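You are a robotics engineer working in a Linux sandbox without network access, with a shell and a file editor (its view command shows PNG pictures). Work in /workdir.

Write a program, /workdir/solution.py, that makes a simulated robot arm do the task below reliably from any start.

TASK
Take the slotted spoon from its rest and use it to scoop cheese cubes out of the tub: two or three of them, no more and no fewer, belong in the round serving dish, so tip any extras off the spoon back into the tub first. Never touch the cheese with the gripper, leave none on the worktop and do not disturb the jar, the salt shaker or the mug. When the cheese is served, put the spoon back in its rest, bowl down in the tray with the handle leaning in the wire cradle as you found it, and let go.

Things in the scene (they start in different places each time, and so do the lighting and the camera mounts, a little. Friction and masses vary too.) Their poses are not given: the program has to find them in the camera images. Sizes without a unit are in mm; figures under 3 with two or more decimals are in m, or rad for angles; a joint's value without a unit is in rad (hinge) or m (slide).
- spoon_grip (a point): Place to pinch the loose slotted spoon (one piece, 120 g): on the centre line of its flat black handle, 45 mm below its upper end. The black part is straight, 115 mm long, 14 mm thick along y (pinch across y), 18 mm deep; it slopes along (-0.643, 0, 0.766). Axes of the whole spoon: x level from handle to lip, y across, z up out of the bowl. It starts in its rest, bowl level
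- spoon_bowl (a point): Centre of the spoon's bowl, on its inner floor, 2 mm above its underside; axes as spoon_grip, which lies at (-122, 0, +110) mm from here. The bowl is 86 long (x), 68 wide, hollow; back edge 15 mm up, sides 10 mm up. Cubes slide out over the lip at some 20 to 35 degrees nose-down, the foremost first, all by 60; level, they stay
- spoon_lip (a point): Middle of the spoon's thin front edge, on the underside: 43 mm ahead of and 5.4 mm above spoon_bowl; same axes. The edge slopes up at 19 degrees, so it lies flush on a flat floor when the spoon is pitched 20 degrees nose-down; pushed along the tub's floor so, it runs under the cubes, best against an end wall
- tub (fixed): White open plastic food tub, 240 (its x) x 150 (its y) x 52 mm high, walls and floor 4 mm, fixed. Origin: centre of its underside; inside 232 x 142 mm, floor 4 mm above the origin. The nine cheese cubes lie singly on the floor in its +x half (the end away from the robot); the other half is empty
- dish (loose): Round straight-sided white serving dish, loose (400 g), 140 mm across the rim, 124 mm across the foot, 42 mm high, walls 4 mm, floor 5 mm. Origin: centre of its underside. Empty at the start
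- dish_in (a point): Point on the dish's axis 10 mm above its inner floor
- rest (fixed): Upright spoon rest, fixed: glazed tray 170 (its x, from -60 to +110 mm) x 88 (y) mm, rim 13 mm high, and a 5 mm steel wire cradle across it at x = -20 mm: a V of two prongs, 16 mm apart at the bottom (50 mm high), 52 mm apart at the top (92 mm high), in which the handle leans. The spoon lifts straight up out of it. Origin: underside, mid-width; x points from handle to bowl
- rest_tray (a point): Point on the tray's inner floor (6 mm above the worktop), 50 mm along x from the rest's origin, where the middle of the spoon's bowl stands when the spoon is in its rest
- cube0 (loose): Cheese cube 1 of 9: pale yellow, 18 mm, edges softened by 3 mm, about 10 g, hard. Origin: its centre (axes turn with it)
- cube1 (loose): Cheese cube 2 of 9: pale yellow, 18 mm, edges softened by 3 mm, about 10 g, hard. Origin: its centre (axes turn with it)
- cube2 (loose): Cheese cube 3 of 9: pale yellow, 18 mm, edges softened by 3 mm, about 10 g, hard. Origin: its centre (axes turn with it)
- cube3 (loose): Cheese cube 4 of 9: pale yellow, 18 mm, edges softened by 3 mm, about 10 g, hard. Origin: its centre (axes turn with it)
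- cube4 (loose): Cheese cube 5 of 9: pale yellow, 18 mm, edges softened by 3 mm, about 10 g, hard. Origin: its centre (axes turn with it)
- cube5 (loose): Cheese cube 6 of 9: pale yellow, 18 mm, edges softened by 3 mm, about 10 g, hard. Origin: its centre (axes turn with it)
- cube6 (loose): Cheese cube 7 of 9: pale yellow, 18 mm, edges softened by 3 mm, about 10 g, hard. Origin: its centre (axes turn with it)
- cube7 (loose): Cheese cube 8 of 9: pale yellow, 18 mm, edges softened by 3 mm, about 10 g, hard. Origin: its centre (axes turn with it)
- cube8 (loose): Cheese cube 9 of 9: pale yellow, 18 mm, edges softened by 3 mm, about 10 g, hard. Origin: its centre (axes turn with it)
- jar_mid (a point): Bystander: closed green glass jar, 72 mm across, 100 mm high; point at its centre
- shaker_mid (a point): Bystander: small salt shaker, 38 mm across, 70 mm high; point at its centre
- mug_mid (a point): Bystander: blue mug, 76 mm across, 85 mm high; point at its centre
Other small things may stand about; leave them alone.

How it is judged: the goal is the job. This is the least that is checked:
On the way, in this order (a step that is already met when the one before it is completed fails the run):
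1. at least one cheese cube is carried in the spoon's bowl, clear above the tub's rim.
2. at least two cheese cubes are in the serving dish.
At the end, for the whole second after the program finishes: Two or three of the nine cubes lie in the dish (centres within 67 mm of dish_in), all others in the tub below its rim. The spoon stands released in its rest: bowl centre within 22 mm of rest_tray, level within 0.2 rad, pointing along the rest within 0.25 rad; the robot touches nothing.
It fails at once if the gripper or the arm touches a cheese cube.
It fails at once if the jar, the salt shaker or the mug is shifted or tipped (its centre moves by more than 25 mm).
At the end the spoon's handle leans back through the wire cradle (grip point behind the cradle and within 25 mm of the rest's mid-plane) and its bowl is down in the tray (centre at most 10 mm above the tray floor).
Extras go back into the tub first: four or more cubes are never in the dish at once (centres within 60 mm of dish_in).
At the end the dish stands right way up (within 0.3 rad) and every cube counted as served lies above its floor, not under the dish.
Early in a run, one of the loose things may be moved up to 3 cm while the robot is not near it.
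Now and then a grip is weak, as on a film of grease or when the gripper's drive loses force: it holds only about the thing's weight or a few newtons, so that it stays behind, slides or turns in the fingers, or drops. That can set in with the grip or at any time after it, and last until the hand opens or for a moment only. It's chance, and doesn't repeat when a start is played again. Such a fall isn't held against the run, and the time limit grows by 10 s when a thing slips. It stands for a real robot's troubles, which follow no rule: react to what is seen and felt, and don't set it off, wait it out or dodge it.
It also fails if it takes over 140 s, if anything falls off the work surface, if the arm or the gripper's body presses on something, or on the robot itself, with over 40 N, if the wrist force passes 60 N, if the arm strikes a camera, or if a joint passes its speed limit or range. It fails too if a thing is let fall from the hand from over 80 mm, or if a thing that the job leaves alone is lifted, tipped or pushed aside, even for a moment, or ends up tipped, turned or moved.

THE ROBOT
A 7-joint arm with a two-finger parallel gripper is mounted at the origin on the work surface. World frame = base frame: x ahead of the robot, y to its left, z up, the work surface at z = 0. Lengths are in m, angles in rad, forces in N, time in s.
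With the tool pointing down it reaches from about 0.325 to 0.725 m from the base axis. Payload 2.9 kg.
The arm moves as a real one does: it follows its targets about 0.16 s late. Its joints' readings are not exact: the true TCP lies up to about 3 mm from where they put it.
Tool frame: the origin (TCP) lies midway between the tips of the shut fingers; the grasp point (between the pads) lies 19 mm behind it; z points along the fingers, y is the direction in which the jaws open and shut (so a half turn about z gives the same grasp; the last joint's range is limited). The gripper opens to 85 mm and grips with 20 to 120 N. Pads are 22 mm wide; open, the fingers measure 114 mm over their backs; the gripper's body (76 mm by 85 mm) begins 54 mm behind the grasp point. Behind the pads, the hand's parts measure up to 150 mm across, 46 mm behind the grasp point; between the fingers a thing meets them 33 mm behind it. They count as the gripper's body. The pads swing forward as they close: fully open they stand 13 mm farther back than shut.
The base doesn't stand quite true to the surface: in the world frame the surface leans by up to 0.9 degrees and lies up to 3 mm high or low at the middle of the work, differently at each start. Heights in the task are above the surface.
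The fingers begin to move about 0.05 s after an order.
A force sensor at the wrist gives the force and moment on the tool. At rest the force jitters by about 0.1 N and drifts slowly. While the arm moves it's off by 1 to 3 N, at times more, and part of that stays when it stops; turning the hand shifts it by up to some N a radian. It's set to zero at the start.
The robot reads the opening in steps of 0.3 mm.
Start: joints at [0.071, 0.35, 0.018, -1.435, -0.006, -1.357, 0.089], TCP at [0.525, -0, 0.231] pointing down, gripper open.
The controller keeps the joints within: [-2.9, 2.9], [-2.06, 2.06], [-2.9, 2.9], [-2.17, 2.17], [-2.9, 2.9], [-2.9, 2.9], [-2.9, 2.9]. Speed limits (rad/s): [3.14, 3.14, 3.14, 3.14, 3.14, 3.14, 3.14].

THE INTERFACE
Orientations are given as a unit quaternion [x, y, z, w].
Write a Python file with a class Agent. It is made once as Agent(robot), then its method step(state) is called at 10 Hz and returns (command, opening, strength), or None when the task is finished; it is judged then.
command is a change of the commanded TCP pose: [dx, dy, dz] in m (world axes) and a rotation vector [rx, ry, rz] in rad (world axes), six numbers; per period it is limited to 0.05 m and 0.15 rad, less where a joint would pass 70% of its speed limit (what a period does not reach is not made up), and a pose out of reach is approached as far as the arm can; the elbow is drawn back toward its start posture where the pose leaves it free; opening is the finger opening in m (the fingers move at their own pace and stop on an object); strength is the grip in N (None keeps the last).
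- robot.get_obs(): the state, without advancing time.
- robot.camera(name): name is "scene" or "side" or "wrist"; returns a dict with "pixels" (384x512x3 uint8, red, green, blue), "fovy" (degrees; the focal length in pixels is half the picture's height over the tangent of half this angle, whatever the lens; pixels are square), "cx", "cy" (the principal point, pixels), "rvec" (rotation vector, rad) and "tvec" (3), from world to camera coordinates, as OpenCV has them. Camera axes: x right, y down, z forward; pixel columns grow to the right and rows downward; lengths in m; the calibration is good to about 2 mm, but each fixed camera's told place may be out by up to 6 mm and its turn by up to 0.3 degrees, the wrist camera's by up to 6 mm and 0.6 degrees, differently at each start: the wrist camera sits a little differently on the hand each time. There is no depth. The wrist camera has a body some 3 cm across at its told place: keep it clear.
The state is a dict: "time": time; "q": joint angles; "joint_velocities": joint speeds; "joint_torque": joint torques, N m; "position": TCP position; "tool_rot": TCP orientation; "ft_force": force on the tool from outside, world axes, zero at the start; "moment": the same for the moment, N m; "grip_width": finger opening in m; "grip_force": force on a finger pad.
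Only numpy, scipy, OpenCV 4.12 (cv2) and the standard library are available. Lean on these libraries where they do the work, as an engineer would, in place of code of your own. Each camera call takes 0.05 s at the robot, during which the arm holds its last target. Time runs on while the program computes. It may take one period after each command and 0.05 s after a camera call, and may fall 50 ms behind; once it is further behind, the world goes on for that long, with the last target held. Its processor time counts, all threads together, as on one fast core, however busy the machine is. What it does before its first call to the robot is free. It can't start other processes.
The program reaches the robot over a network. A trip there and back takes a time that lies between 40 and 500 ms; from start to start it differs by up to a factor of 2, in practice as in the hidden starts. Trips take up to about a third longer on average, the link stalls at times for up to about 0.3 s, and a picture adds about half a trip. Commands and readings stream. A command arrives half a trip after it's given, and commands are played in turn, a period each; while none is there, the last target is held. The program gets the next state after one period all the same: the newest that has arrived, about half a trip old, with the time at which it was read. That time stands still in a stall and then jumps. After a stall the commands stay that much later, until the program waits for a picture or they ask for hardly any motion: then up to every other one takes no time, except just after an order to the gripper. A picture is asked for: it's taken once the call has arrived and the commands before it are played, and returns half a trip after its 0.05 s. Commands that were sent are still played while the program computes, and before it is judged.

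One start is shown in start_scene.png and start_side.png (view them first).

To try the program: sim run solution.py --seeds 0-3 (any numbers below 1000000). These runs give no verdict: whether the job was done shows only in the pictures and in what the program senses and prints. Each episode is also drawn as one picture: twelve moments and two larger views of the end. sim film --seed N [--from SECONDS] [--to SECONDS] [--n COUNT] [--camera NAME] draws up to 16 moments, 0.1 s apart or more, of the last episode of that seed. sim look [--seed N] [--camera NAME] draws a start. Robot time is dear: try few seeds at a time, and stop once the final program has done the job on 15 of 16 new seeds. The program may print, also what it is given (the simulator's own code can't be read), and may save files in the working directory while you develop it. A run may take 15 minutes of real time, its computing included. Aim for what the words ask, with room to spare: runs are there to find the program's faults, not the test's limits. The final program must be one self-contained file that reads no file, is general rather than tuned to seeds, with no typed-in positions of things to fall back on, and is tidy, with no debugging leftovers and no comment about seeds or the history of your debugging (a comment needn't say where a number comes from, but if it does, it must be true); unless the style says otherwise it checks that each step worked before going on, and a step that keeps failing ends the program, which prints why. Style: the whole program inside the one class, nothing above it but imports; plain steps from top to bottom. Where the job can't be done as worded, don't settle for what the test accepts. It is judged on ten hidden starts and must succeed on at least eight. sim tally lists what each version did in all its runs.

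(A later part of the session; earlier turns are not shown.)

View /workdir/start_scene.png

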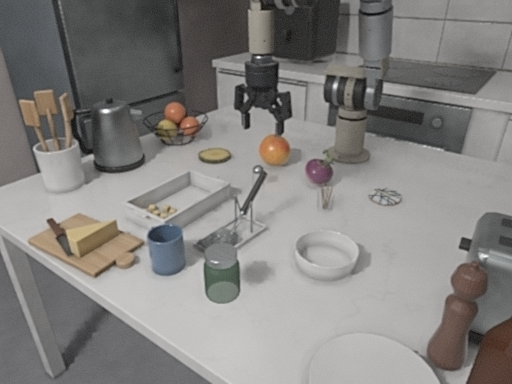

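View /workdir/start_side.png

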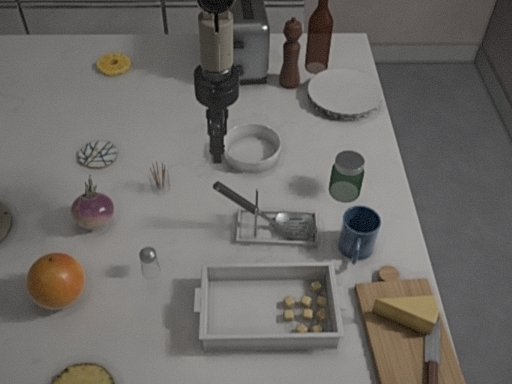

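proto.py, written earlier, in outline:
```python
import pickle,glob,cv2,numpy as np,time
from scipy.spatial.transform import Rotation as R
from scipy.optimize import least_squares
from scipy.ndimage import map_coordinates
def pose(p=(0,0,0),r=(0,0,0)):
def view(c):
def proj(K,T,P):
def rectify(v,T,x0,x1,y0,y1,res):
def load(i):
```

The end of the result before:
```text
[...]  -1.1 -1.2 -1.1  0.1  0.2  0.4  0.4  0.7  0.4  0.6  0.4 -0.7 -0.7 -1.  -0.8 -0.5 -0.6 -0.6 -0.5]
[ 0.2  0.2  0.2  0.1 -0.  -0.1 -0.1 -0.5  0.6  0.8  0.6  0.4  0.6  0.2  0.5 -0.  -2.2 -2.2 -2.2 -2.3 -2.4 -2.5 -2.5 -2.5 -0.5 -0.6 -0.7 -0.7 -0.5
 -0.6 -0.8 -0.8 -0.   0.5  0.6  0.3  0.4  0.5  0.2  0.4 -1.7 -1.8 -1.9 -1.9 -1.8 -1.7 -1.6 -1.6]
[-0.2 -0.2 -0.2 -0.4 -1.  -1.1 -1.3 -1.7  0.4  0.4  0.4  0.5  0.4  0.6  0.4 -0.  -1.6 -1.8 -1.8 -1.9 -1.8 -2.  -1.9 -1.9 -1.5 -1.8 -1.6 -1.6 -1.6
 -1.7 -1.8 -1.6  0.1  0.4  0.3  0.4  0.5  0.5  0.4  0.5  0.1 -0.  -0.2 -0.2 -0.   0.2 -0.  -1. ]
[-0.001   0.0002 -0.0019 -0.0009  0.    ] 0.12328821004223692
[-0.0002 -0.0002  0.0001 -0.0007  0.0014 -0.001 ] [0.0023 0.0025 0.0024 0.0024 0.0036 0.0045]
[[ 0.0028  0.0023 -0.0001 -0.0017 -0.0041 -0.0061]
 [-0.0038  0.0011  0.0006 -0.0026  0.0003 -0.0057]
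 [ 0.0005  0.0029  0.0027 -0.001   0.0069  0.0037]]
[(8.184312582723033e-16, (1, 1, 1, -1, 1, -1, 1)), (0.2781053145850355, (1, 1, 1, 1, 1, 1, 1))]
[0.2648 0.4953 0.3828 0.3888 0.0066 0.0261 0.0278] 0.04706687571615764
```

```bash
cd /workdir; cat > kin.py <<'E'
from proto import *
sg=(1, 1, 1, -1, 1, -1, 1)
def fk(q,d):
    T=np.eye(4)
    for j in range(7):
        T=T@pose(d[3*j:3*j+3],np.array([0,j%2,1-j%2])*sg[j]*q[j])
    return T@pose(d[21:24])
if __name__=='__main__':
    Q=[];P=[]
    for i in range(3):
        for st in load(i)[0]:Q.append(st['q']);P.append(tool(st))
    s=least_squares(lambda d:np.concatenate([fk(Q[k],d)[:3,3]-P[k][:3,3] for k in range(0,len(Q),5)]+[d*1e-5]),np.zeros(24));print(s.x.reshape(-1,3),abs(s.fun).max())
    d=s.x;E=fk(Q[0],d)[:3,:3].T@P[0][:3,:3];print(E)
    for pitch in (-45,-30,-20,0,20,35,45):
      for z in (.05,.13,.22,.3):
        ok=[]
        for x in np.arange(.3,.85,.025):
            Rt=pose(r=(0,np.radians(pitch),0))[:3,:3]@np.diag([1,-1,-1])
            def r(u):
                q=Q[0]*0;q[[1,3,5]]=u;q[0]=0;T=fk(q,d);return np.r_[(T[:3,3]-[x,0,z])[[0,2]],R.from_matrix(T[:3,:3]@E@Rt.T).as_rotvec()[1]]
            s=least_squares(r,Q[0][[1,3,5]],bounds=([-2.06,-2.17,-2.9],[2.06,-.3,2.9]))
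            if s.cost<1e-9:ok.append(x)
        print(pitch,z,round(min(ok),3),round(max(ok),3))
E
python3 kin.py
```

```text
[[-0.     -0.      0.1139]
 [ 0.      0.0328  0.1139]
 [-0.      0.0328  0.2119]
 [ 0.     -0.0285  0.2119]
 [-0.     -0.0285  0.1927]
 [ 0.     -0.0263  0.1927]
 [ 0.     -0.0263  0.1564]
 [-0.      0.      0.1564]] 2.11934999654672e-06
[[-1. -0.  0.]
 [ 0. -1.  0.]
 [ 0.  0.  1.]]
-45 0.05 0.6 0.825
-45 0.13 0.6 0.825
-45 0.22 0.55 0.825
-45 0.3 0.475 0.825
-30 0.05 0.525 0.825
-30 0.13 0.5 0.825
-30 0.22 0.45 0.825
-30 0.3 0.325 0.825
-20 0.05 0.475 0.825
-20 0.13 0.45 0.825
-20 0.22 0.375 0.825
-20 0.3 0.3 0.8
0 0.05 0.375 0.775
0 0.13 0.325 0.75
0 0.22 0.3 0.725
0 0.3 0.3 0.7
20 0.05 0.3 0.675
20 0.13 0.3 0.65
20 0.22 0.3 0.625
20 0.3 0.3 0.6
35 0.05 0.3 0.6
35 0.13 0.3 0.6
35 0.22 0.3 0.575
35 0.3 0.3 0.55
45 0.05 0.3 0.575
45 0.13 0.3 0.55
45 0.22 0.3 0.55
45 0.3 0.3 0.5
```

```bash
cd /workdir; cat > solution.py <<'E'
import cv2
import numpy as np
from scipy.ndimage import map_coordinates
from scipy.optimize import least_squares
from scipy.spatial.transform import Rotation


class Agent:
    DEG = np.pi / 180
    GRIP = np.array([-0.122, 0.0, 0.110])
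    HANDLE = np.array([-0.643, 0.0, 0.766])
    LIP = np.array([0.043, 0.0, 0.0054])
    PINCH = GRIP + 0.018 * HANDLE
    LEAN = 20 * DEG

    def __init__(self, robot):
        self.robot = robot
        self.opening, self.strength = 0.085, 100.0
        self.mount_error = np.eye(4)
        self.build_models()
        self.steps = self.job()

    def step(self, state):
        self.state = state
        try:
            return next(self.steps), self.opening, self.strength
        except StopIteration:
            return None
        except RuntimeError as reason:
            print(f"Stopped at {state['time']:.0f} s: {reason}")
            return None

    def job(self):
        yield from self.survey()
        yield from self.take_spoon()

    def survey(self):
        self.target = self.tool()
        first = self.look()
        self.mount = first["told"] @ self.tool()
        down = self.pose(r=(np.pi, 0, 0))
        yield from self.move(self.pose((0.50, 0, 0.37), (0, -15 * self.DEG, 0)) @ down)
        yield from self.settle()
        wide = self.look()
        found = {name: self.find_rim(wide, name) for name in self.rims}
        side = np.sign(found["tub"][1] + found["rest"][1]) 
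        views = [wide]
        for name in ("tub", "rest"):
            x, y, yaw = found[name]
            yield from self.move(self.pose((x, y, 0), (0, 0, yaw)) @ self.pose((-0.07, 0, 0.27), (0, -15 * self.DEG, 0)) @ down)
            yield from self.wait(2)
            views.append(self.look())
        self.calibrate(first, views, found)
        self.views = views

    def take_spoon(self):
        hold = self.pose(self.PINCH, (0, -self.LEAN, 0)) @ self.pose(r=(np.pi, 0, 0)) @ self.pose((0, 0, 0.019))
        spoon = self.find_spoon_in_rest(self.views)
        self.opening = 0.05
        yield from self.move(spoon @ hold @ self.pose((0, 0, -0.075)))
        yield from self.settle()
        spoon = self.find_spoon_in_rest([self.look()], spoon)
        yield from self.move(spoon @ hold, speed=0.1)
        yield from self.settle()
        self.opening = 0.0
        yield from self.wait(12)
        self.held = np.linalg.inv(self.target) @ spoon
        self.home = spoon
        yield from self.move(self.pose((0, 0, 0.11)) @ self.target, speed=0.12)
        yield from self.settle()
        self.find_spoon_in_hand(self.look())

    # ------------------------------------------------------------------ motion

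    def tool(self):
        return self.pose(self.state["position"], Rotation.from_quat(self.state["tool_rot"]).as_rotvec())

    def command(self, goal):
        change = np.r_[goal[:3, 3] - self.target[:3, 3], self.turn(self.target, goal)]
        self.target = goal
        return change

    def wait(self, periods):
        for _ in range(periods):
            yield np.zeros(6)

    def settle(self):
        yield from self.wait(3)
        for _ in range(15):
            if np.abs(self.state["joint_velocities"]).max() < 0.012 and np.linalg.norm(self.state["position"] - self.target[:3, 3]) < 0.012:
                break
            yield np.zeros(6)

    def move(self, goal, speed=0.25, spin=0.7, pivot=(0, 0, 0)):
        start, centre = self.target @ self.pose(pivot), goal @ self.pose(pivot)
        shift, turn = centre[:3, 3] - start[:3, 3], self.turn(start, centre)
        seconds = max(1.5 * np.linalg.norm(shift) / speed, 1.5 * np.linalg.norm(turn) / spin, 2.5 * np.linalg.norm(shift) ** 0.5 * 0.8, 0.2)
        for u in np.linspace(0, 1, int(np.ceil(seconds * 10)) + 1)[1:]:
            u = u * u * (3 - 2 * u)
            now = self.pose(r=u * turn) @ start
            now[:3, 3] = start[:3, 3] + u * shift
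            yield self.command(now @ self.pose(-np.array(pivot)))

    def lip_pose(self, frame, lip, pitch=0.0, yaw=0.0):
        return frame @ self.pose(lip, (0, 0, yaw)) @ self.pose(r=(0, pitch * self.DEG, 0)) @ self.pose(-self.LIP)

    def move_spoon(self, goal, speed=0.15, spin=0.6):
        yield from self.move(goal @ np.linalg.inv(self.held), speed, spin, self.apply(self.held, self.LIP))

    # ------------------------------------------------------------------ vision

    def look(self, name="wrist"):
        shot = self.robot.camera(name)
        focal = shot["pixels"].shape[0] / 2 / np.tan(shot["fovy"] * self.DEG / 2)
        grey = cv2.cvtColor(shot["pixels"], cv2.COLOR_RGB2GRAY).astype(np.float32)
        return {"name": name, "rgb": shot["pixels"], "grey": cv2.GaussianBlur(grey, (0, 0), 0.7),
                "K": np.array([[focal, 0, shot["cx"]], [0, focal, shot["cy"]], [0, 0, 1]]),
                "told": self.pose(shot["tvec"], shot["rvec"]), "rows": 255 if name == "wrist" else 380}

    def camera(self, view):
        return self.mount_error @ view["told"] if view["name"] == "wrist" else view["told"]

    def find_rim(self, view, name, table=np.eye(4)):
        points, along = self.rims[name]
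        cell, x_max, y_max = 0.002, 0.80, 0.42
        plane = (self.camera(view) @ table @ self.pose((0, 0, points[0, 2])))[:3, [0, 1, 3]]
        warp = view["K"] @ plane @ [[0, -cell, x_max], [-cell, 0, y_max], [0, 0, 1]]
        plan = cv2.warpPerspective(view["grey"], warp, (420, 220), flags=cv2.INTER_LINEAR | cv2.WARP_INVERSE_MAP, borderMode=cv2.BORDER_REPLICATE)
        slope = -np.dstack(np.gradient(plan))
        slope /= np.linalg.norm(slope, axis=2, keepdims=True) + 3
        best = (0.0, None)
        for yaw in [0.0] if name == "dish" else np.arange(-30, 31, 2) * self.DEG:
            turn = self.pose(r=(0, 0, yaw))
            cells = np.rint(75 - self.apply(turn, points)[:, :2] / cell).astype(int)
            tangent = self.apply(turn, along)
            kernel = np.zeros((151, 151, 2), np.float32)
            kernel[cells[:, 0], cells[:, 1]] = np.c_[tangent[:, 1], -tangent[:, 0]] / len(points)
            score = sum(cv2.filter2D(slope[..., k], -1, kernel[..., k], borderType=cv2.BORDER_CONSTANT) for k in (0, 1))
            _, top, _, (col, row) = cv2.minMaxLoc(score)
            if top > best[0]:
                best = (top, np.array([x_max - row * cell, y_max - col * cell, yaw]))
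        print(name, best)
        return best[1]

    def calibrate(self, first, views, found):
        pads = (dict(first, rows=380), lambda x: self.pose(x[:3], x[3:6]) @ self.mount, lambda _: self.pads)
        grid = np.mgrid[-10:11, -10:11, -9:10:3].reshape(3, -1).T * 0.001
        shifts = np.tile(self.mount, (len(grid), 1, 1))
        shifts[:, :3, 3] += grid
        shift = grid[self.contrast(pads[0], shifts, self.pads, 50).argmax()]

        def table(x):
            return self.pose((0.55, 0, x[6]), (x[7], x[8], 0)) @ self.pose((-0.55, 0, 0))

        def thing(x, k):
            return table(x) @ self.pose((x[9 + 3 * k], x[10 + 3 * k], 0), (0, 0, x[11 + 3 * k]))

        names = ("tub", "rest")
        outlines = [pads] + [(view, lambda x, view=view, k=k: self.pose(x[:3], x[3:6]) @ view["told"] @ thing(x, k), lambda _, name=name: self.rims[name])
                             for view in views for k, name in enumerate(names)]
        prior = np.r_[np.zeros(9), found["tub"], found["rest"]]
        sigma = np.r_[[0.004] * 3, [0.006] * 3, 0.003, 0.008, 0.008, [0.05, 0.05, 0.2] * 2]
        start = prior.copy()
        start[:3] = shift
        seen = self.pose(shift) @ views[0]["told"]
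        offset = (np.linalg.inv(seen) - np.linalg.inv(views[0]["told"]))[:2, 3]
        start[[9, 10, 12, 13]] += np.tile(offset, 2)
        x, share = self.fit(outlines, start, prior, sigma, (5, 3, 2))
        print("cal", x, share)
        self.mount_error = self.pose(x[:3], x[3:6])
        self.table, self.tub, self.rest = table(x), thing(x, 0), thing(x, 1) @ self.pose((-0.025, 0, 0))
        self.dish = self.table @ self.pose((*found["dish"][:2], 0))

    def find_spoon_in_rest(self, views, guess=None):
        def spoon(x):
            return self.rest @ self.pose((0.05 + x[0], x[1], 0.008 + x[2]), x[3:])
        grid = np.mgrid[-16:21:4, -6:7:3, 0:1, -4:5:4, -12:13:3, -6:7:3].reshape(6, -1).T * np.r_[[0.001] * 3, [self.DEG] * 3]
        poses = np.tile(np.eye(4), (len(grid), 1, 1))
        poses[:, :3, :3] = Rotation.from_rotvec(grid[:, 3:]).as_matrix()
        poses[:, :3, 3] = grid[:, :3] + (0.05, 0, 0.008)
        view = views[-1]
        near = self.camera(view) @ self.rest
        start = grid[self.contrast(view, near @ poses, self.spoon_outline(self.camera(view) @ spoon(np.zeros(6))), 20).argmax()]
        outlines = [(view, lambda x, view=view: self.camera(view) @ spoon(x), self.spoon_outline) for view in views]
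        x, share = self.fit(outlines, start, np.zeros(6), np.r_[0.02, 0.01, 0.001, 0.05, 0.15, 0.1], (5, 3, 2))
        print("spoon", start, x, share)
        return spoon(x)

    def find_spoon_in_hand(self, view):
        pinch = self.pose(self.PINCH)
        def held(x):
            return self.held @ pinch @ self.pose(x[:3], x[3:]) @ np.linalg.inv(pinch)
        outline = (view, lambda x: self.mount_error @ self.mount @ held(x), self.spoon_outline)
        x, share = self.fit([outline], np.zeros(6), np.zeros(6), np.r_[0.003, 0.002, 0.003, 0.02, 0.05, 0.02], (8, 4, 2))
        print("hand", round(self.state["time"], 1), x, share, self.state["grip_width"], self.state["grip_force"])
        self.held = held(x)

    def spoon_outline(self, seen):
        parts = []
        for solid in (self.handle_solid, self.bowl_solid):
            local = self.apply(seen, solid)
            hull = cv2.convexHull((1000 * local[:, :2] / local[:, 2:]).astype(np.float32), returnPoints=False)[:, 0]
            parts.append(self.edges(solid[hull[::-1]], 0.005))
        return self.join(parts)

    def project(self, view, seen, points):
        pixels = self.apply(seen, points) @ view["K"].T
        return pixels[..., :2] / pixels[..., 2:]

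    def edge_pixels(self, view, seen, outline):
        points, along = outline
        at = self.project(view, seen, points)
        ahead = self.project(view, seen, points + 0.0005 * along) - at
        normal = ahead[..., ::-1] * (-1, 1) / (np.linalg.norm(ahead, axis=-1, keepdims=True) + 1e-9)
        return at, normal, ((at > 3) & (at < (view["grey"].shape[1] - 4, view["rows"]))).all(-1)

    @staticmethod
    def sample(view, at):
        return map_coordinates(view["grey"], (at[..., 1], at[..., 0]), order=1, mode="nearest")

    def contrast(self, view, seen, outline, strong):
        at, normal, visible = self.edge_pixels(view, seen, outline)
        step = self.sample(view, at + 2 * normal) - self.sample(view, at - 2 * normal)
        return (np.tanh(step / strong) * visible).mean(-1)

    def fit(self, outlines, x, prior, sigma, reaches):
        for reach in reaches:
            matches, totals = [], []
            offsets = np.arange(-reach - 1, reach + 1.1, 0.5)
            for view, seen, shape in outlines:
                outline = shape(seen(x))
                at, normal, visible = self.edge_pixels(view, seen(x), outline)
                profile = self.sample(view, at[:, None] + offsets[:, None] * normal[:, None])
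                rise = profile[:, 4:] - profile[:, :-4]
                peak = rise.argmax(1)
                good = np.flatnonzero(visible & (rise.max(1) > 5) & (peak > 0) & (peak < rise.shape[1] - 1))
                a, b, c = (rise[good, peak[good] + k] for k in (-1, 0, 1))
                offset = offsets[2:-2][peak[good]] + 0.25 * (a - c) / np.minimum(a - 2 * b + c, -1e-6)
                matches.append((view, seen, outline[0][good], normal[good], at[good] + offset[:, None] * normal[good]))
                totals.append(max(visible.sum(), 10))

            def misses(x):
                return [((self.project(view, seen(x), points) - edge) * normal).sum(1) for view, seen, points, normal, edge in matches]

            for _ in range(2):
                weight = 0.7 / np.sqrt(1 + (np.concatenate(misses(x)) / (0.3 * reach)) ** 2)
                x = least_squares(lambda x: np.r_[weight * np.concatenate(misses(x)), (x - prior) / sigma], x, x_scale=sigma, max_nfev=2).x
        return x, np.array([(np.abs(miss) < 1.2).sum() / total for miss, total in zip(misses(x), totals)])

    # ------------------------------------------------------------------ geometry

    def build_models(self):
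        def box(a, b, z):
            return np.array([[a, b, z], [-a, b, z], [-a, -b, z], [a, -b, z]])

        def rim(outer, inner):
            return self.join([self.edges(outer[::-1], 0.008), self.edges(inner, 0.008)])

        angle = np.arange(48) * np.pi / 24
        cos, sin = np.cos(angle), np.sin(angle)
        self.rims = {"tub": rim(box(0.125, 0.080, 0.052), box(0.116, 0.071, 0.052)),
                     "rest": rim(box(0.085, 0.044, 0.013), box(0.0805, 0.0395, 0.013)),
                     "dish": rim(*(np.c_[r * cos, r * sin, np.full(48, 0.042)] for r in (0.070, 0.066)))}
        pad = np.array([[0.010, 0.050, -0.013], [0.010, 0.0435, -0.013], [-0.010, 0.0435, -0.013], [-0.010, 0.0435, -0.038]])
        self.pads = self.join([self.edges(side, 0.0015, closed=False) for side in (pad, pad[::-1] * (1, -1, 1))])
        u, v = (np.sign(t) * np.abs(t) ** (2 / 2.8) for t in (cos, sin))
        self.bowl_solid = np.c_[0.043 * u, 0.034 * v, 0.010 - 0.0045 * u]
        across = np.cross((0, 1, 0), self.HANDLE)
        section = [(a * y, b * z) for a in (-1, 1) for b in (-1, 1) for y, z in ((0.007, 0.005), (0.004, 0.009))]
        self.handle_solid = np.array([self.GRIP + s * self.HANDLE + (0, y, 0) + z * across for s in (-0.070, 0.045) for y, z in section])

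    @staticmethod
    def edges(corners, spacing, closed=True):
        points, along = [], []
        for a, b in zip(corners if closed else corners[:-1], np.roll(corners, -1, 0)):
            length = np.linalg.norm(b - a)
            count = max(1, round(length / spacing))
            points += [a + (b - a) * (k + 0.5) / count for k in range(count)]
            along += [(b - a) / length] * count
        return np.array(points), np.array(along)

    @staticmethod
    def join(parts):
        return tuple(np.vstack(column) for column in zip(*parts))

    @staticmethod
    def pose(p=(0, 0, 0), r=(0, 0, 0)):
        matrix = np.eye(4)
        matrix[:3, :3], matrix[:3, 3] = cv2.Rodrigues(np.array(r, float))[0], p
        return matrix

    @staticmethod
    def apply(pose, points):
        shift = pose[:3, 3] if pose.ndim == 2 else pose[:, None, :3, 3]
        return points @ np.swapaxes(pose[..., :3, :3], -1, -2) + shift

    @staticmethod
    def turn(start, end):
        return Rotation.from_matrix(end[:3, :3] @ start[:3, :3].T).as_rotvec()
E
cat > off.py <<'E'
from solution import *
import proto,time
np.set_printoptions(precision=4,suppress=True,linewidth=170)
class Rb:
    def camera(s,n): return s.c
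ims=[]
for i in range(3):
    log,shots=proto.load(i);rb=Rb();a=Agent(rb);W=[]
    for n,c,s in shots:
        if n=='wrist': rb.c=c;W.append(a.look())
    a.state=shots[2][2];a.mount=W[0]['told']@a.tool()
    t=time.process_time();found={n:a.find_rim(W[1],n) for n in a.rims};print(time.process_time()-t)
    a.calibrate(W[0],W[1:4],found);print(time.process_time()-t)
    vs=[W[1],W[3],W[2]] if i!=1 else [W[2],W[3],W[1]]
    sp=a.find_spoon_in_rest(vs);print(time.process_time()-t)
    row=[]
    for v in vs:
        T=a.camera(v)@sp;c=a.project(v,T,a.GRIP*.5)
        M=np.array([[3,0,250-3*c[0]],[0,3,330-3*c[1]]]);im=cv2.warpAffine(v['rgb'][:,:,::-1],M,(500,660),flags=cv2.INTER_CUBIC)
        for u in np.r_[a.project(v,T,a.spoon_outline(T)[0]),a.project(v,a.camera(v)@a.tub,a.rims['tub'][0])]: cv2.circle(im,tuple(np.rint(M@np.r_[u,1]).astype(int)),1,(0,0,255),-1)
        row.append(im)
    ims.append(np.hstack(row))
cv2.imwrite('a.png',np.vstack(ims))
E
OMP_NUM_THREADS=1 OPENBLAS_NUM_THREADS=1 python3 off.py
```

View /workdir/a.png

```text
tub (0.710482656955719, array([ 0.592 ,  0.018 , -0.2793]))
rest (0.6176344156265259, array([ 0.624 ,  0.216 , -0.2094]))
dish (0.4415653347969055, array([ 0.606, -0.2  ,  0.   ]))
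0.6819127030000001
cal [ 0.0051  0.0038  0.0001 -0.0008 -0.0199  0.0093  0.001   0.0053  0.0032  0.5954  0.0138 -0.2834  0.6238  0.2097 -0.1924] [0.9118 0.7194 0.9274 0.8462 0.9597 0.8324 0.    ]
0.810157502
spoon [-0.004  -0.006   0.      0.0698  0.0524 -0.1047] [-0.0031 -0.0056 -0.0002  0.0469  0.0139 -0.0808] [0.3596 0.     0.4211]
1.017697272
tub (0.6859066486358643, array([ 0.578 ,  0.214 , -0.2443]))
rest (0.710957944393158, array([ 0.6   ,  0.002 , -0.1396]))
dish (0.40714696049690247, array([ 0.606, -0.198,  0.   ]))
0.5825145579999997
cal [ 0.0035  0.0048  0.0027  0.0015 -0.0138  0.0186 -0.003  -0.0004 -0.0008  0.5776  0.2138 -0.2403  0.604   0.0002 -0.1348] [0.9265 0.8163 0.9758 0.8421 0.9113 0.1    0.9355]
0.6975558159999999
spoon [-0.004   0.      0.      0.      0.0524  0.    ] [-0.0042 -0.0008  0.0002 -0.0175  0.046   0.0104] [0.2018 0.1491 0.5789]
0.8672132970000002
tub (0.5517439246177673, array([ 0.576 , -0.212 ,  0.2793]))
rest (0.6256939172744751, array([0.616, 0.242, 0.   ]))
dish (0.5665285587310791, array([ 0.592, -0.006,  0.   ]))
0.5861621719999999
cal [-0.0018  0.0023  0.0013 -0.0045 -0.0135  0.0087 -0.001  -0.0005  0.0074  0.5835 -0.2229  0.2736  0.6178  0.2344  0.0202] [0.9118 0.8163 0.8145 0.     0.8952 0.877  0.    ]
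0.701841291
spoon [ 0.012   0.006   0.      0.     -0.0524  0.0524] [ 0.014   0.0042 -0.0001  0.0324 -0.105   0.0038] [0.7807 0.     0.5263]
0.8628121040000001
```

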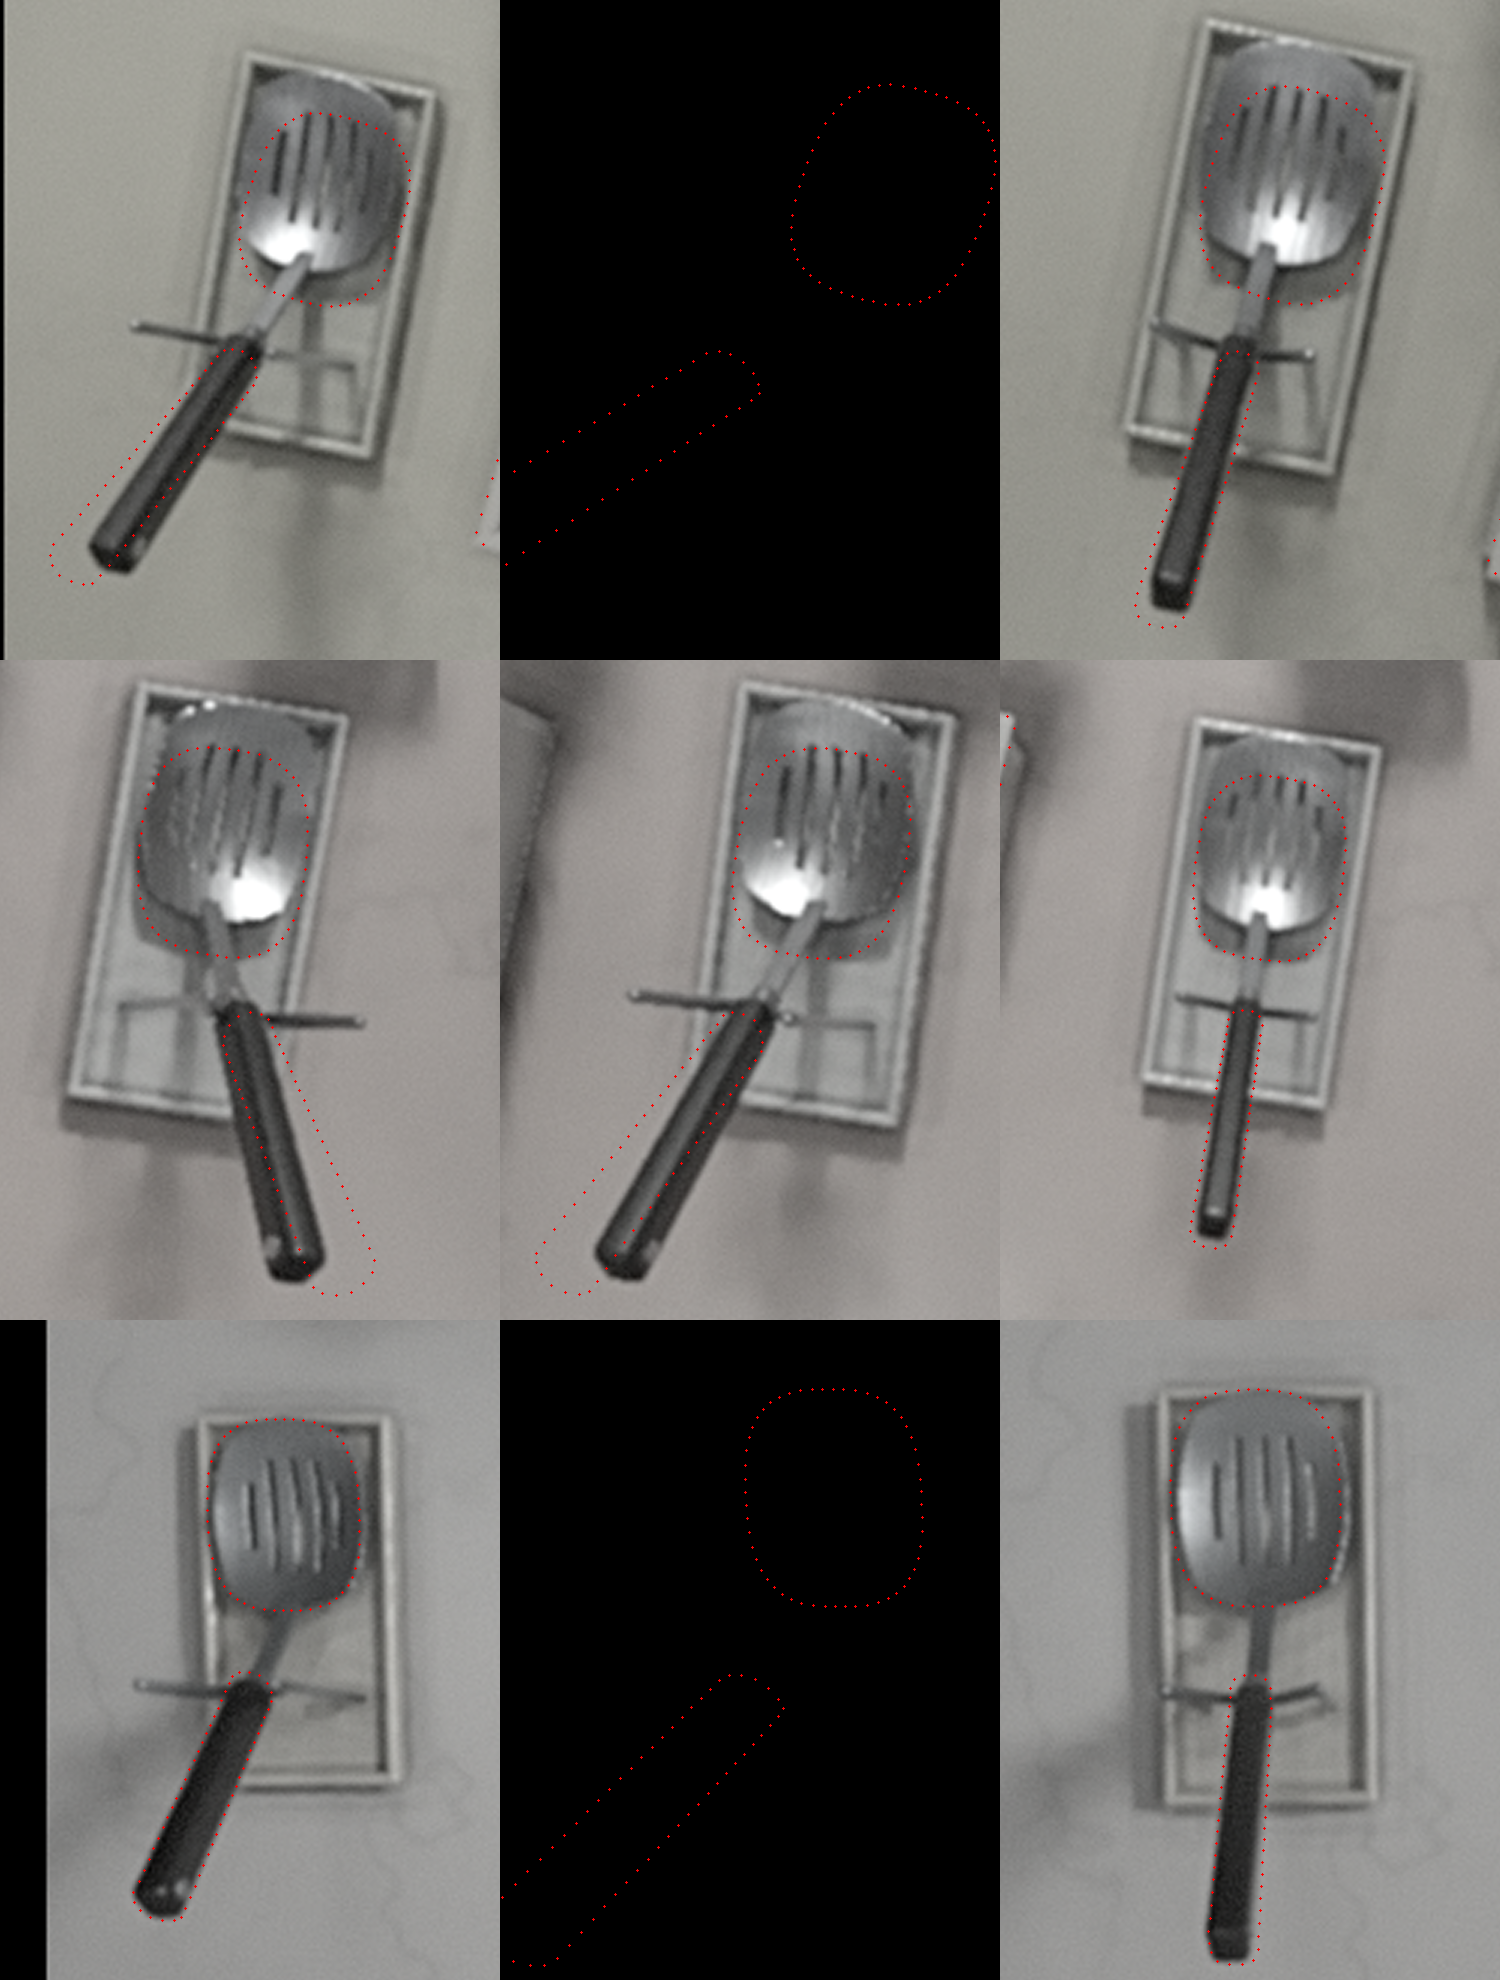

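```bash
cd /workdir; python3 - <<'E'
s=open('solution.py').read()
s=s.replace('''        view = views[-1]
        near = self.camera(view) @ self.rest
        start = grid[self.contrast(view, near @ poses, self.spoon_outline(self.camera(view) @ spoon(np.zeros(6))), 20).argmax()]
        outlines = [(view, lambda x, view=view: self.camera(view) @ spoon(x), self.spoon_outline) for view in views]
''','''        start = grid[sum(self.contrast(view, self.camera(view) @ self.rest @ poses, self.handle_outline(self.camera(view) @ spoon(np.zeros(6))), 60) for view in views).argmax()]
        outlines = [(view, lambda x, view=view: self.camera(view) @ spoon(x), self.handle_outline) for view in views]
''')
s=s.replace("np.mgrid[-16:21:4, -6:7:3, 0:1, -4:5:4, -12:13:3, -6:7:3]","np.mgrid[-16:21:3, -6:7:3, 0:1, 0:1, -14:13:2, -8:9:2]")
s=s.replace("np.r_[0.02, 0.01, 0.001, 0.05, 0.15, 0.1]","np.r_[0.02, 0.004, 0.001, 0.02, 0.15, 0.05]")
s=s.replace('''    def spoon_outline(self, seen):
        parts = []
        for solid in (self.handle_solid, self.bowl_solid):
            local = self.apply(seen, solid)
            hull = cv2.convexHull((1000 * local[:, :2] / local[:, 2:]).astype(np.float32), returnPoints=False)[:, 0]
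            parts.append(self.edges(solid[hull[::-1]], 0.005))
        return self.join(parts)
''','''    def silhouette(self, seen, solid):
        local = self.apply(seen, solid)
        hull = cv2.convexHull((1000 * local[:, :2] / local[:, 2:]).astype(np.float32), returnPoints=False)[:, 0]
        return self.edges(solid[hull[::-1]], 0.005)

    def handle_outline(self, seen):
        return self.silhouette(seen, self.handle_solid)

    def spoon_outline(self, seen):
        return self.join([self.handle_outline(seen), self.silhouette(seen, self.bowl_solid)])
''')
s=s.replace("[0.006] * 3, 0.003, 0.008","[0.008] * 3, 0.003, 0.008")
open('solution.py','w').write(s)
E
sed -i 's/vs=\[W\[1\],W\[3\],W\[2\]\] if/vs=[W[1],W[4],W[2]] if/' off.py; OMP_NUM_THREADS=1 OPENBLAS_NUM_THREADS=1 python3 off.py | grep spoon
```

View /workdir/a.png

```text
spoon [ 0.011   0.      0.      0.     -0.1047  0.    ] [ 0.0106  0.0018  0.0002  0.0175 -0.1009  0.0024] [0.8793 0.9583 0.6724]
spoon [ 0.017   0.      0.      0.     -0.1396  0.    ] [ 0.0166  0.0004 -0.0001  0.0006 -0.128   0.0067] [0.8966 0.8793 0.8448]
spoon [ 0.014   0.      0.      0.     -0.1047  0.    ] [ 0.016   0.0008 -0.0001  0.016  -0.1136 -0.0084] [0.9483 0.8723 0.5172]
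```

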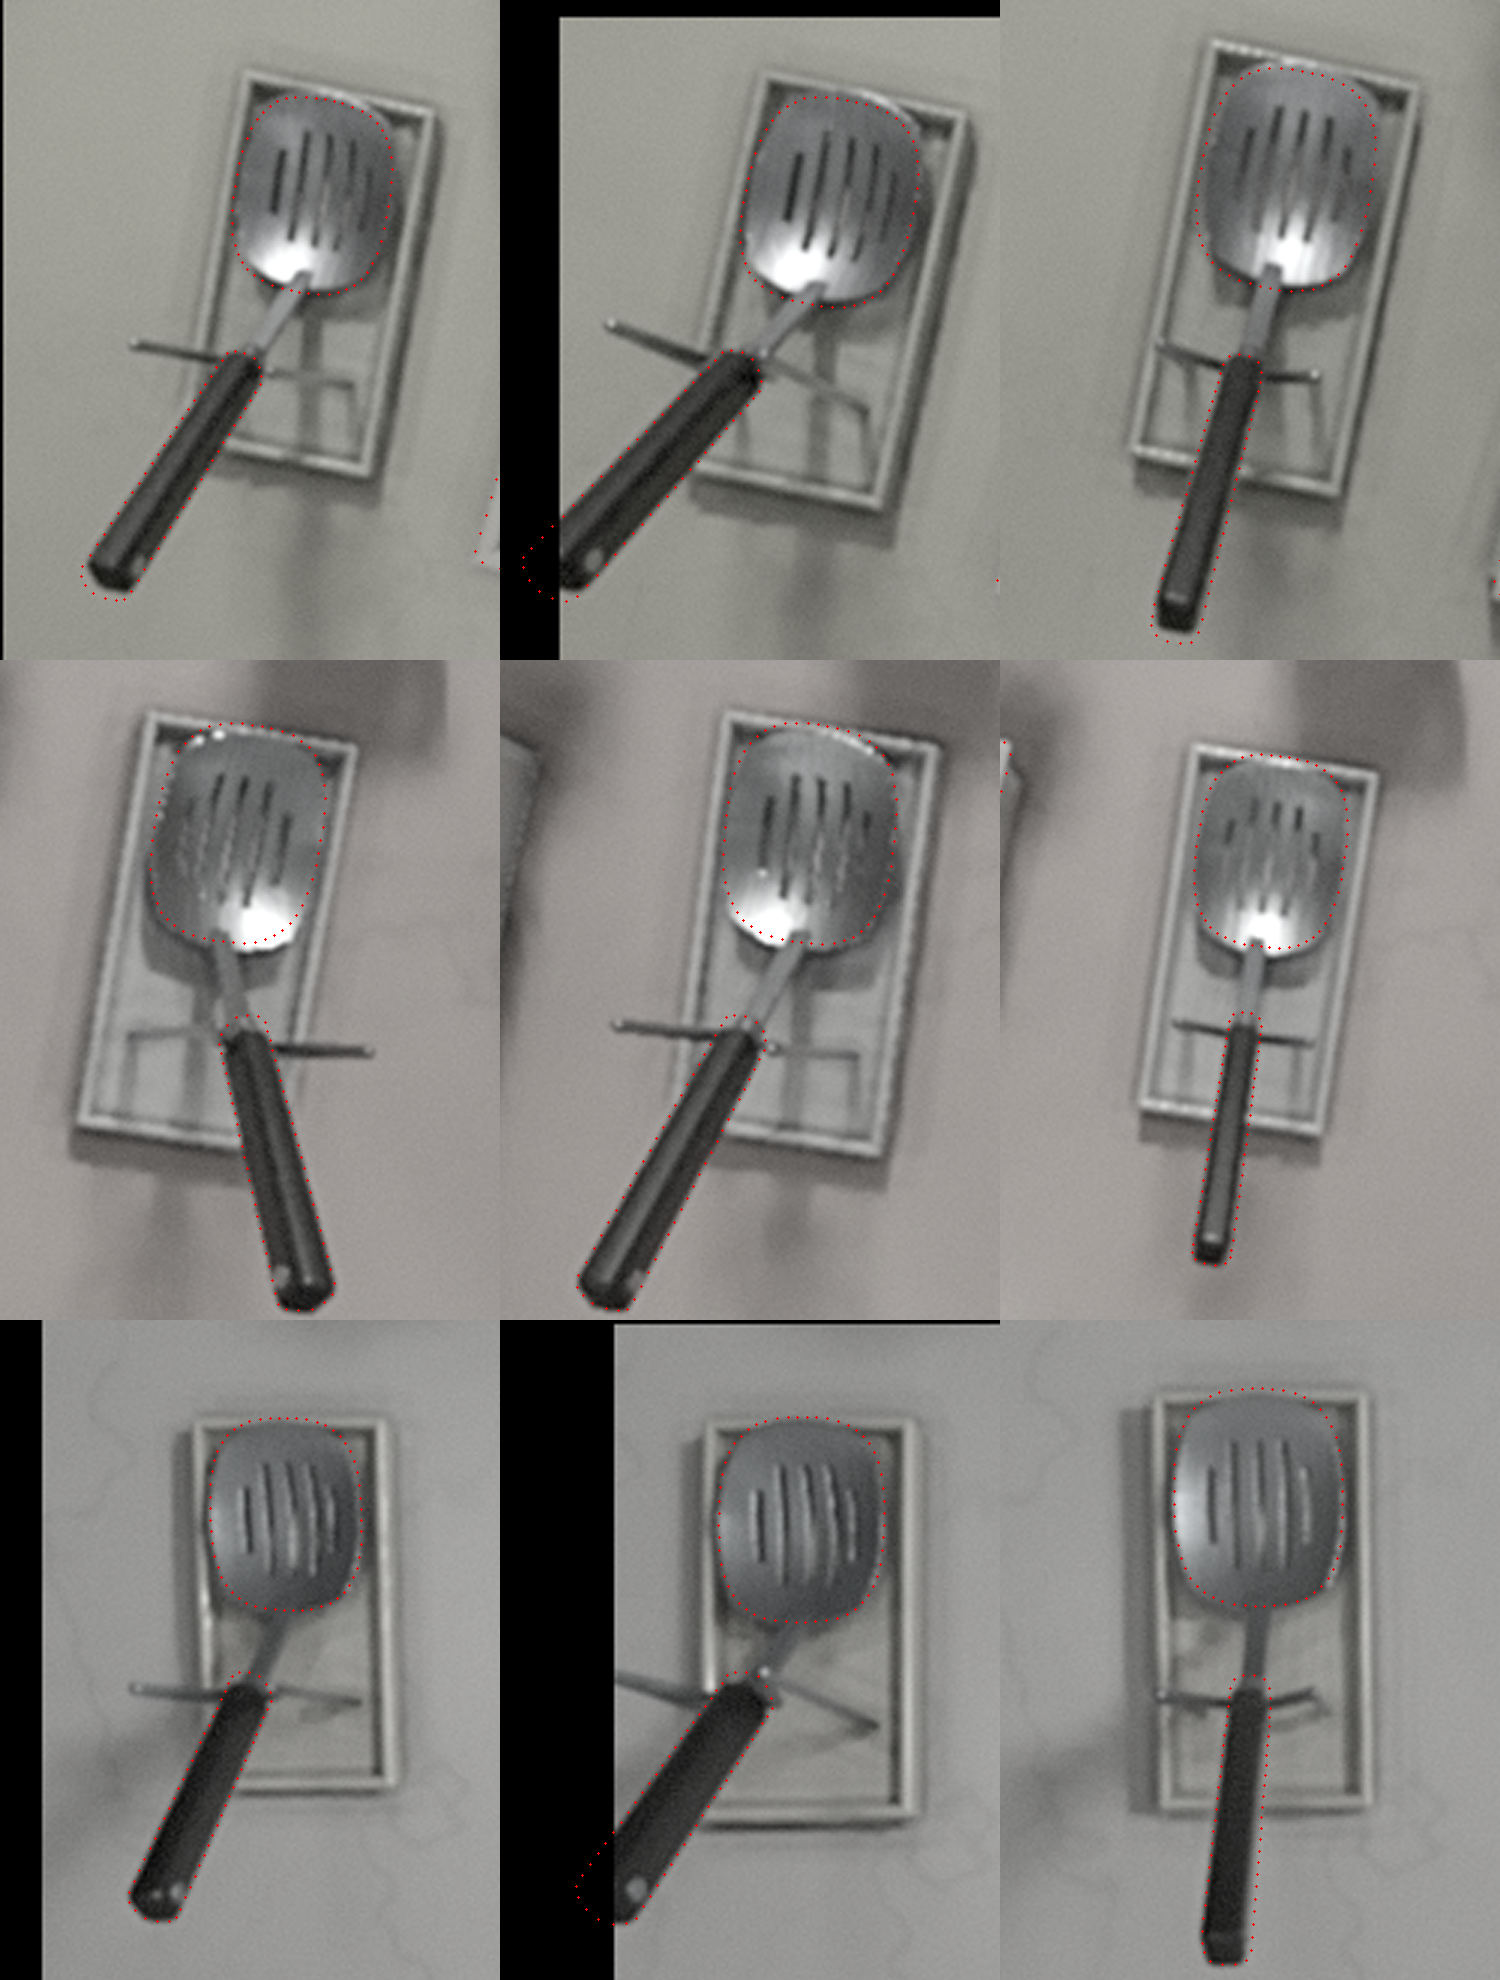

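```bash
cd /workdir; python3 - <<'E'
s=open('solution.py').read()
s=s.replace("((0.007, 0.005), (0.004, 0.009))","((0.0065, 0.005), (0.0035, 0.0085))").replace("for s in (-0.070, 0.045)","for s in (-0.068, 0.043)")
s=s.replace('''        yield from self.settle()
        wide = self.look()''','''        yield from self.settle()
        wide = self.look()
        self.target = np.linalg.inv(wide["told"]) @ self.mount''')
s=s.replace('''        for name in ("tub", "rest"):
            x, y, yaw = found[name]
            yield from self.move(self.pose((x, y, 0), (0, 0, yaw)) @ self.pose((-0.07, 0, 0.27)''','''        for name, aside in (("tub", 0), ("rest", 0.09 * np.sign(found["tub"][1] - found["rest"][1]))):
            x, y, yaw = found[name]
            yield from self.move(self.pose((x, y, 0), (0, 0, yaw)) @ self.pose((-0.07, aside, 0.27)''')
s=s.replace("spoon = self.find_spoon_in_rest(self.views)","spoon = self.find_spoon_in_rest(self.views[::2])").replace("self.find_spoon_in_rest([self.look()], spoon)","self.find_spoon_in_rest([self.views[2], self.look()])")
open('solution.py','w').write(s)
E
cat > hook.py <<'E'

import pickle as _pk, os as _os, time as _tm
np.set_printoptions(precision=4,suppress=True,linewidth=200)
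class Logged(Agent):
    def __init__(s,robot):
        s.log=[];s.shots=[];s.tag='';super().__init__(robot)
    def look(s,name='wrist',*a,**k):
        v=super().look(name,*a,**k)
        s.shots.append(dict(view={k:x for k,x in v.items()},t=s.state['time'],tag=s.tag or __import__('sys')._getframe(1).f_code.co_name,at={k:(x.copy() if hasattr(x,'copy') else x) for k,x in s.__dict__.items() if k in('held','tub','rest','dish','table','mount','mount_error','target','home')}))
        return v
    def step(s,st):
        try: r=super().step(st)
        except Exception:
            import traceback;print(traceback.format_exc());r=None
        s.log.append(dict(st,target=s.target.copy(),tag=s.tag,held=getattr(s,'held',None)))
        if r is None or (st['time']>137 and not hasattr(s,'saved')):
            s.saved=1
            n='/workdir/data/r%d.pkl'%(int(_tm.time()*10)%10**7);print('saved',n,st['time'])
            for x in s.shots: x['view'].pop('grey',None)
            _pk.dump((s.log,s.shots),open(n,'wb'))
        return r
Agent=Logged
E
cat > exp1.py <<'E'
class Exp(Agent):
    def job(s):
        yield from s.survey()
        yield from s.take_spoon()
        L=lambda x,y,z,p: s.lip_pose(s.tub,(x,y,z),p)
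        lane=0.028
        yield from s.move_spoon(L(0,lane,.12,20),.25)
        yield from s.move_spoon(L(0,lane,.012,20))
        yield from s.settle()
        s.tag='low';s.find_spoon_in_hand(s.look())
        f0=s.state['ft_force'].copy();m0=s.state['moment'].copy();z=.012
        s.tag='touch'
        while z>-.004:
            z-=.0004
            yield s.command(L(0,lane,z,20)@np.linalg.inv(s.held))
            if s.state['ft_force'][2]-f0[2]>2.5:break
        print('z',z)
        yield from s.wait(8)
        z+=.001
        s.tag='push'
        for x in np.arange(0,.1131,.003):
            yield s.command(L(x,lane,z,20)@np.linalg.inv(s.held))
            if round(x*1000) in (60,81,96): s.look()
        yield from s.settle();s.look();s.look('side')
        s.tag='level'
        yield from s.move_spoon(L(.111,lane,.022,0),spin=.4)
        s.look()
        yield from s.move_spoon(L(.10,lane,.08,-3))
        yield from s.settle();s.tag='up';s.find_spoon_in_hand(s.look());s.look('side')
        s.tag='tip'
        yield from s.move_spoon(L(.03,0,.04,8))
        for p in range(12,46,3):
            yield from s.move_spoon(L(.03,0,.03,p));yield from s.wait(3);s.look()
Agent=Exp
E
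cat solution.py hook.py exp1.py > dev.py; sim run dev.py --seeds 0,2
```

```text
seed 0: ran (51.61 s, 1.07 s of it while the program computed)
  peaks (forces smoothed over 0.04 s; joint_speed as a share of its limit): {'wrist_N': 17.29, 'joint_speed': 0.29}
  printed:
    tub (0.7215104103088379, array([ 0.592 ,  0.018 , -0.2793]))
    rest (0.6112567186355591, array([ 0.624 ,  0.216 , -0.2094]))
    dish (0.46161627769470215, array([ 0.608, -0.2  ,  0.   ]))
    cal [ 0.0054  0.0049 -0.0004  0.0058 -0.0217  0.0053 -0.0006  0.0053  0.0044  0.5928  0.0128 -0.2861  0.6222  0.2089 -0.1986] [0.9265 0.7194 0.9113 0.8903 0.9113 0.837  0.9597]
    spoon [ 0.017  -0.003   0.      0.     -0.1396 -0.0349] [ 0.0129  0.0008 -0.0001  0.0023 -0.1093  0.0058] [0.9815 0.9118]
    spoon [ 0.011   0.      0.      0.     -0.0698  0.    ] [ 0.0124 -0.0014  0.0002 -0.0159 -0.0857  0.0092] [0.7647 0.898 ]
    hand 15.9 [ 0.0009  0.0005 -0.0026 -0.0116 -0.0173 -0.0019] [0.7442] 0.012474 97.1530544757843
    hand 20.6 [-0.0001  0.0001 -0.0011 -0.0009 -0.0135 -0.0064] [0.6207] 0.012474 97.30363368988037
    z -0.0003999999999999956
    hand 35.6 [-0.0019 -0.      0.0004  0.0078 -0.0114 -0.0043] [0.5294] 0.012474 97.42927551269531
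    saved /workdir/data/r2182577.pkl 49.65
seed 2: ran (56.04 s, 1.05 s of it while the program computed)
  peaks (forces smoothed over 0.04 s; joint_speed as a share of its limit): {'wrist_N': 12.76, 'joint_speed': 0.27}
  printed:
    tub (0.6824610233306885, array([ 0.578 ,  0.214 , -0.2443]))
    rest (0.6899393796920776, array([ 0.6   ,  0.002 , -0.1396]))
    dish (0.4097074270248413, array([ 0.606, -0.2  ,  0.   ]))
    cal [ 0.0035  0.0054  0.0024  0.0072 -0.0132  0.0192 -0.0026  0.0004  0.0051  0.575   0.2139 -0.2369  0.6014  0.0011 -0.1353] [0.9412 0.8214 0.9758 0.8442 0.9113 0.9062 0.9355]
    spoon [ 0.014   0.      0.      0.     -0.1047  0.    ] [ 0.0129 -0.0001 -0.0002  0.     -0.1131  0.0037] [1.     0.9118]
    spoon [ 0.011   0.      0.      0.     -0.0698  0.    ] [ 0.0144 -0.001   0.     -0.0126 -0.1344  0.0115] [0.9118 0.9375]
    hand 17.8 [ 0.0022  0.     -0.0018 -0.0018  0.0087  0.0005] [0.6897] 0.012771000000000001 96.96763873100281
    hand 22.1 [ 0.0026  0.0002 -0.003  -0.0031  0.0044 -0.006 ] [0.5955] 0.012771000000000001 97.09643483161926
    z -0.004399999999999997
    hand 38.9 [-0.0015 -0.0003 -0.0006  0.0006 -0.0044  0.008 ] [0.6552] 0.012771000000000001 97.1355414390564
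    saved /workdir/data/r2182688.pkl 53.9083
seed 0 drawn, picture: /workdir/pics/film_5_0.png
seed 2 drawn, picture: /workdir/pics/film_5_2.png
2 run
```

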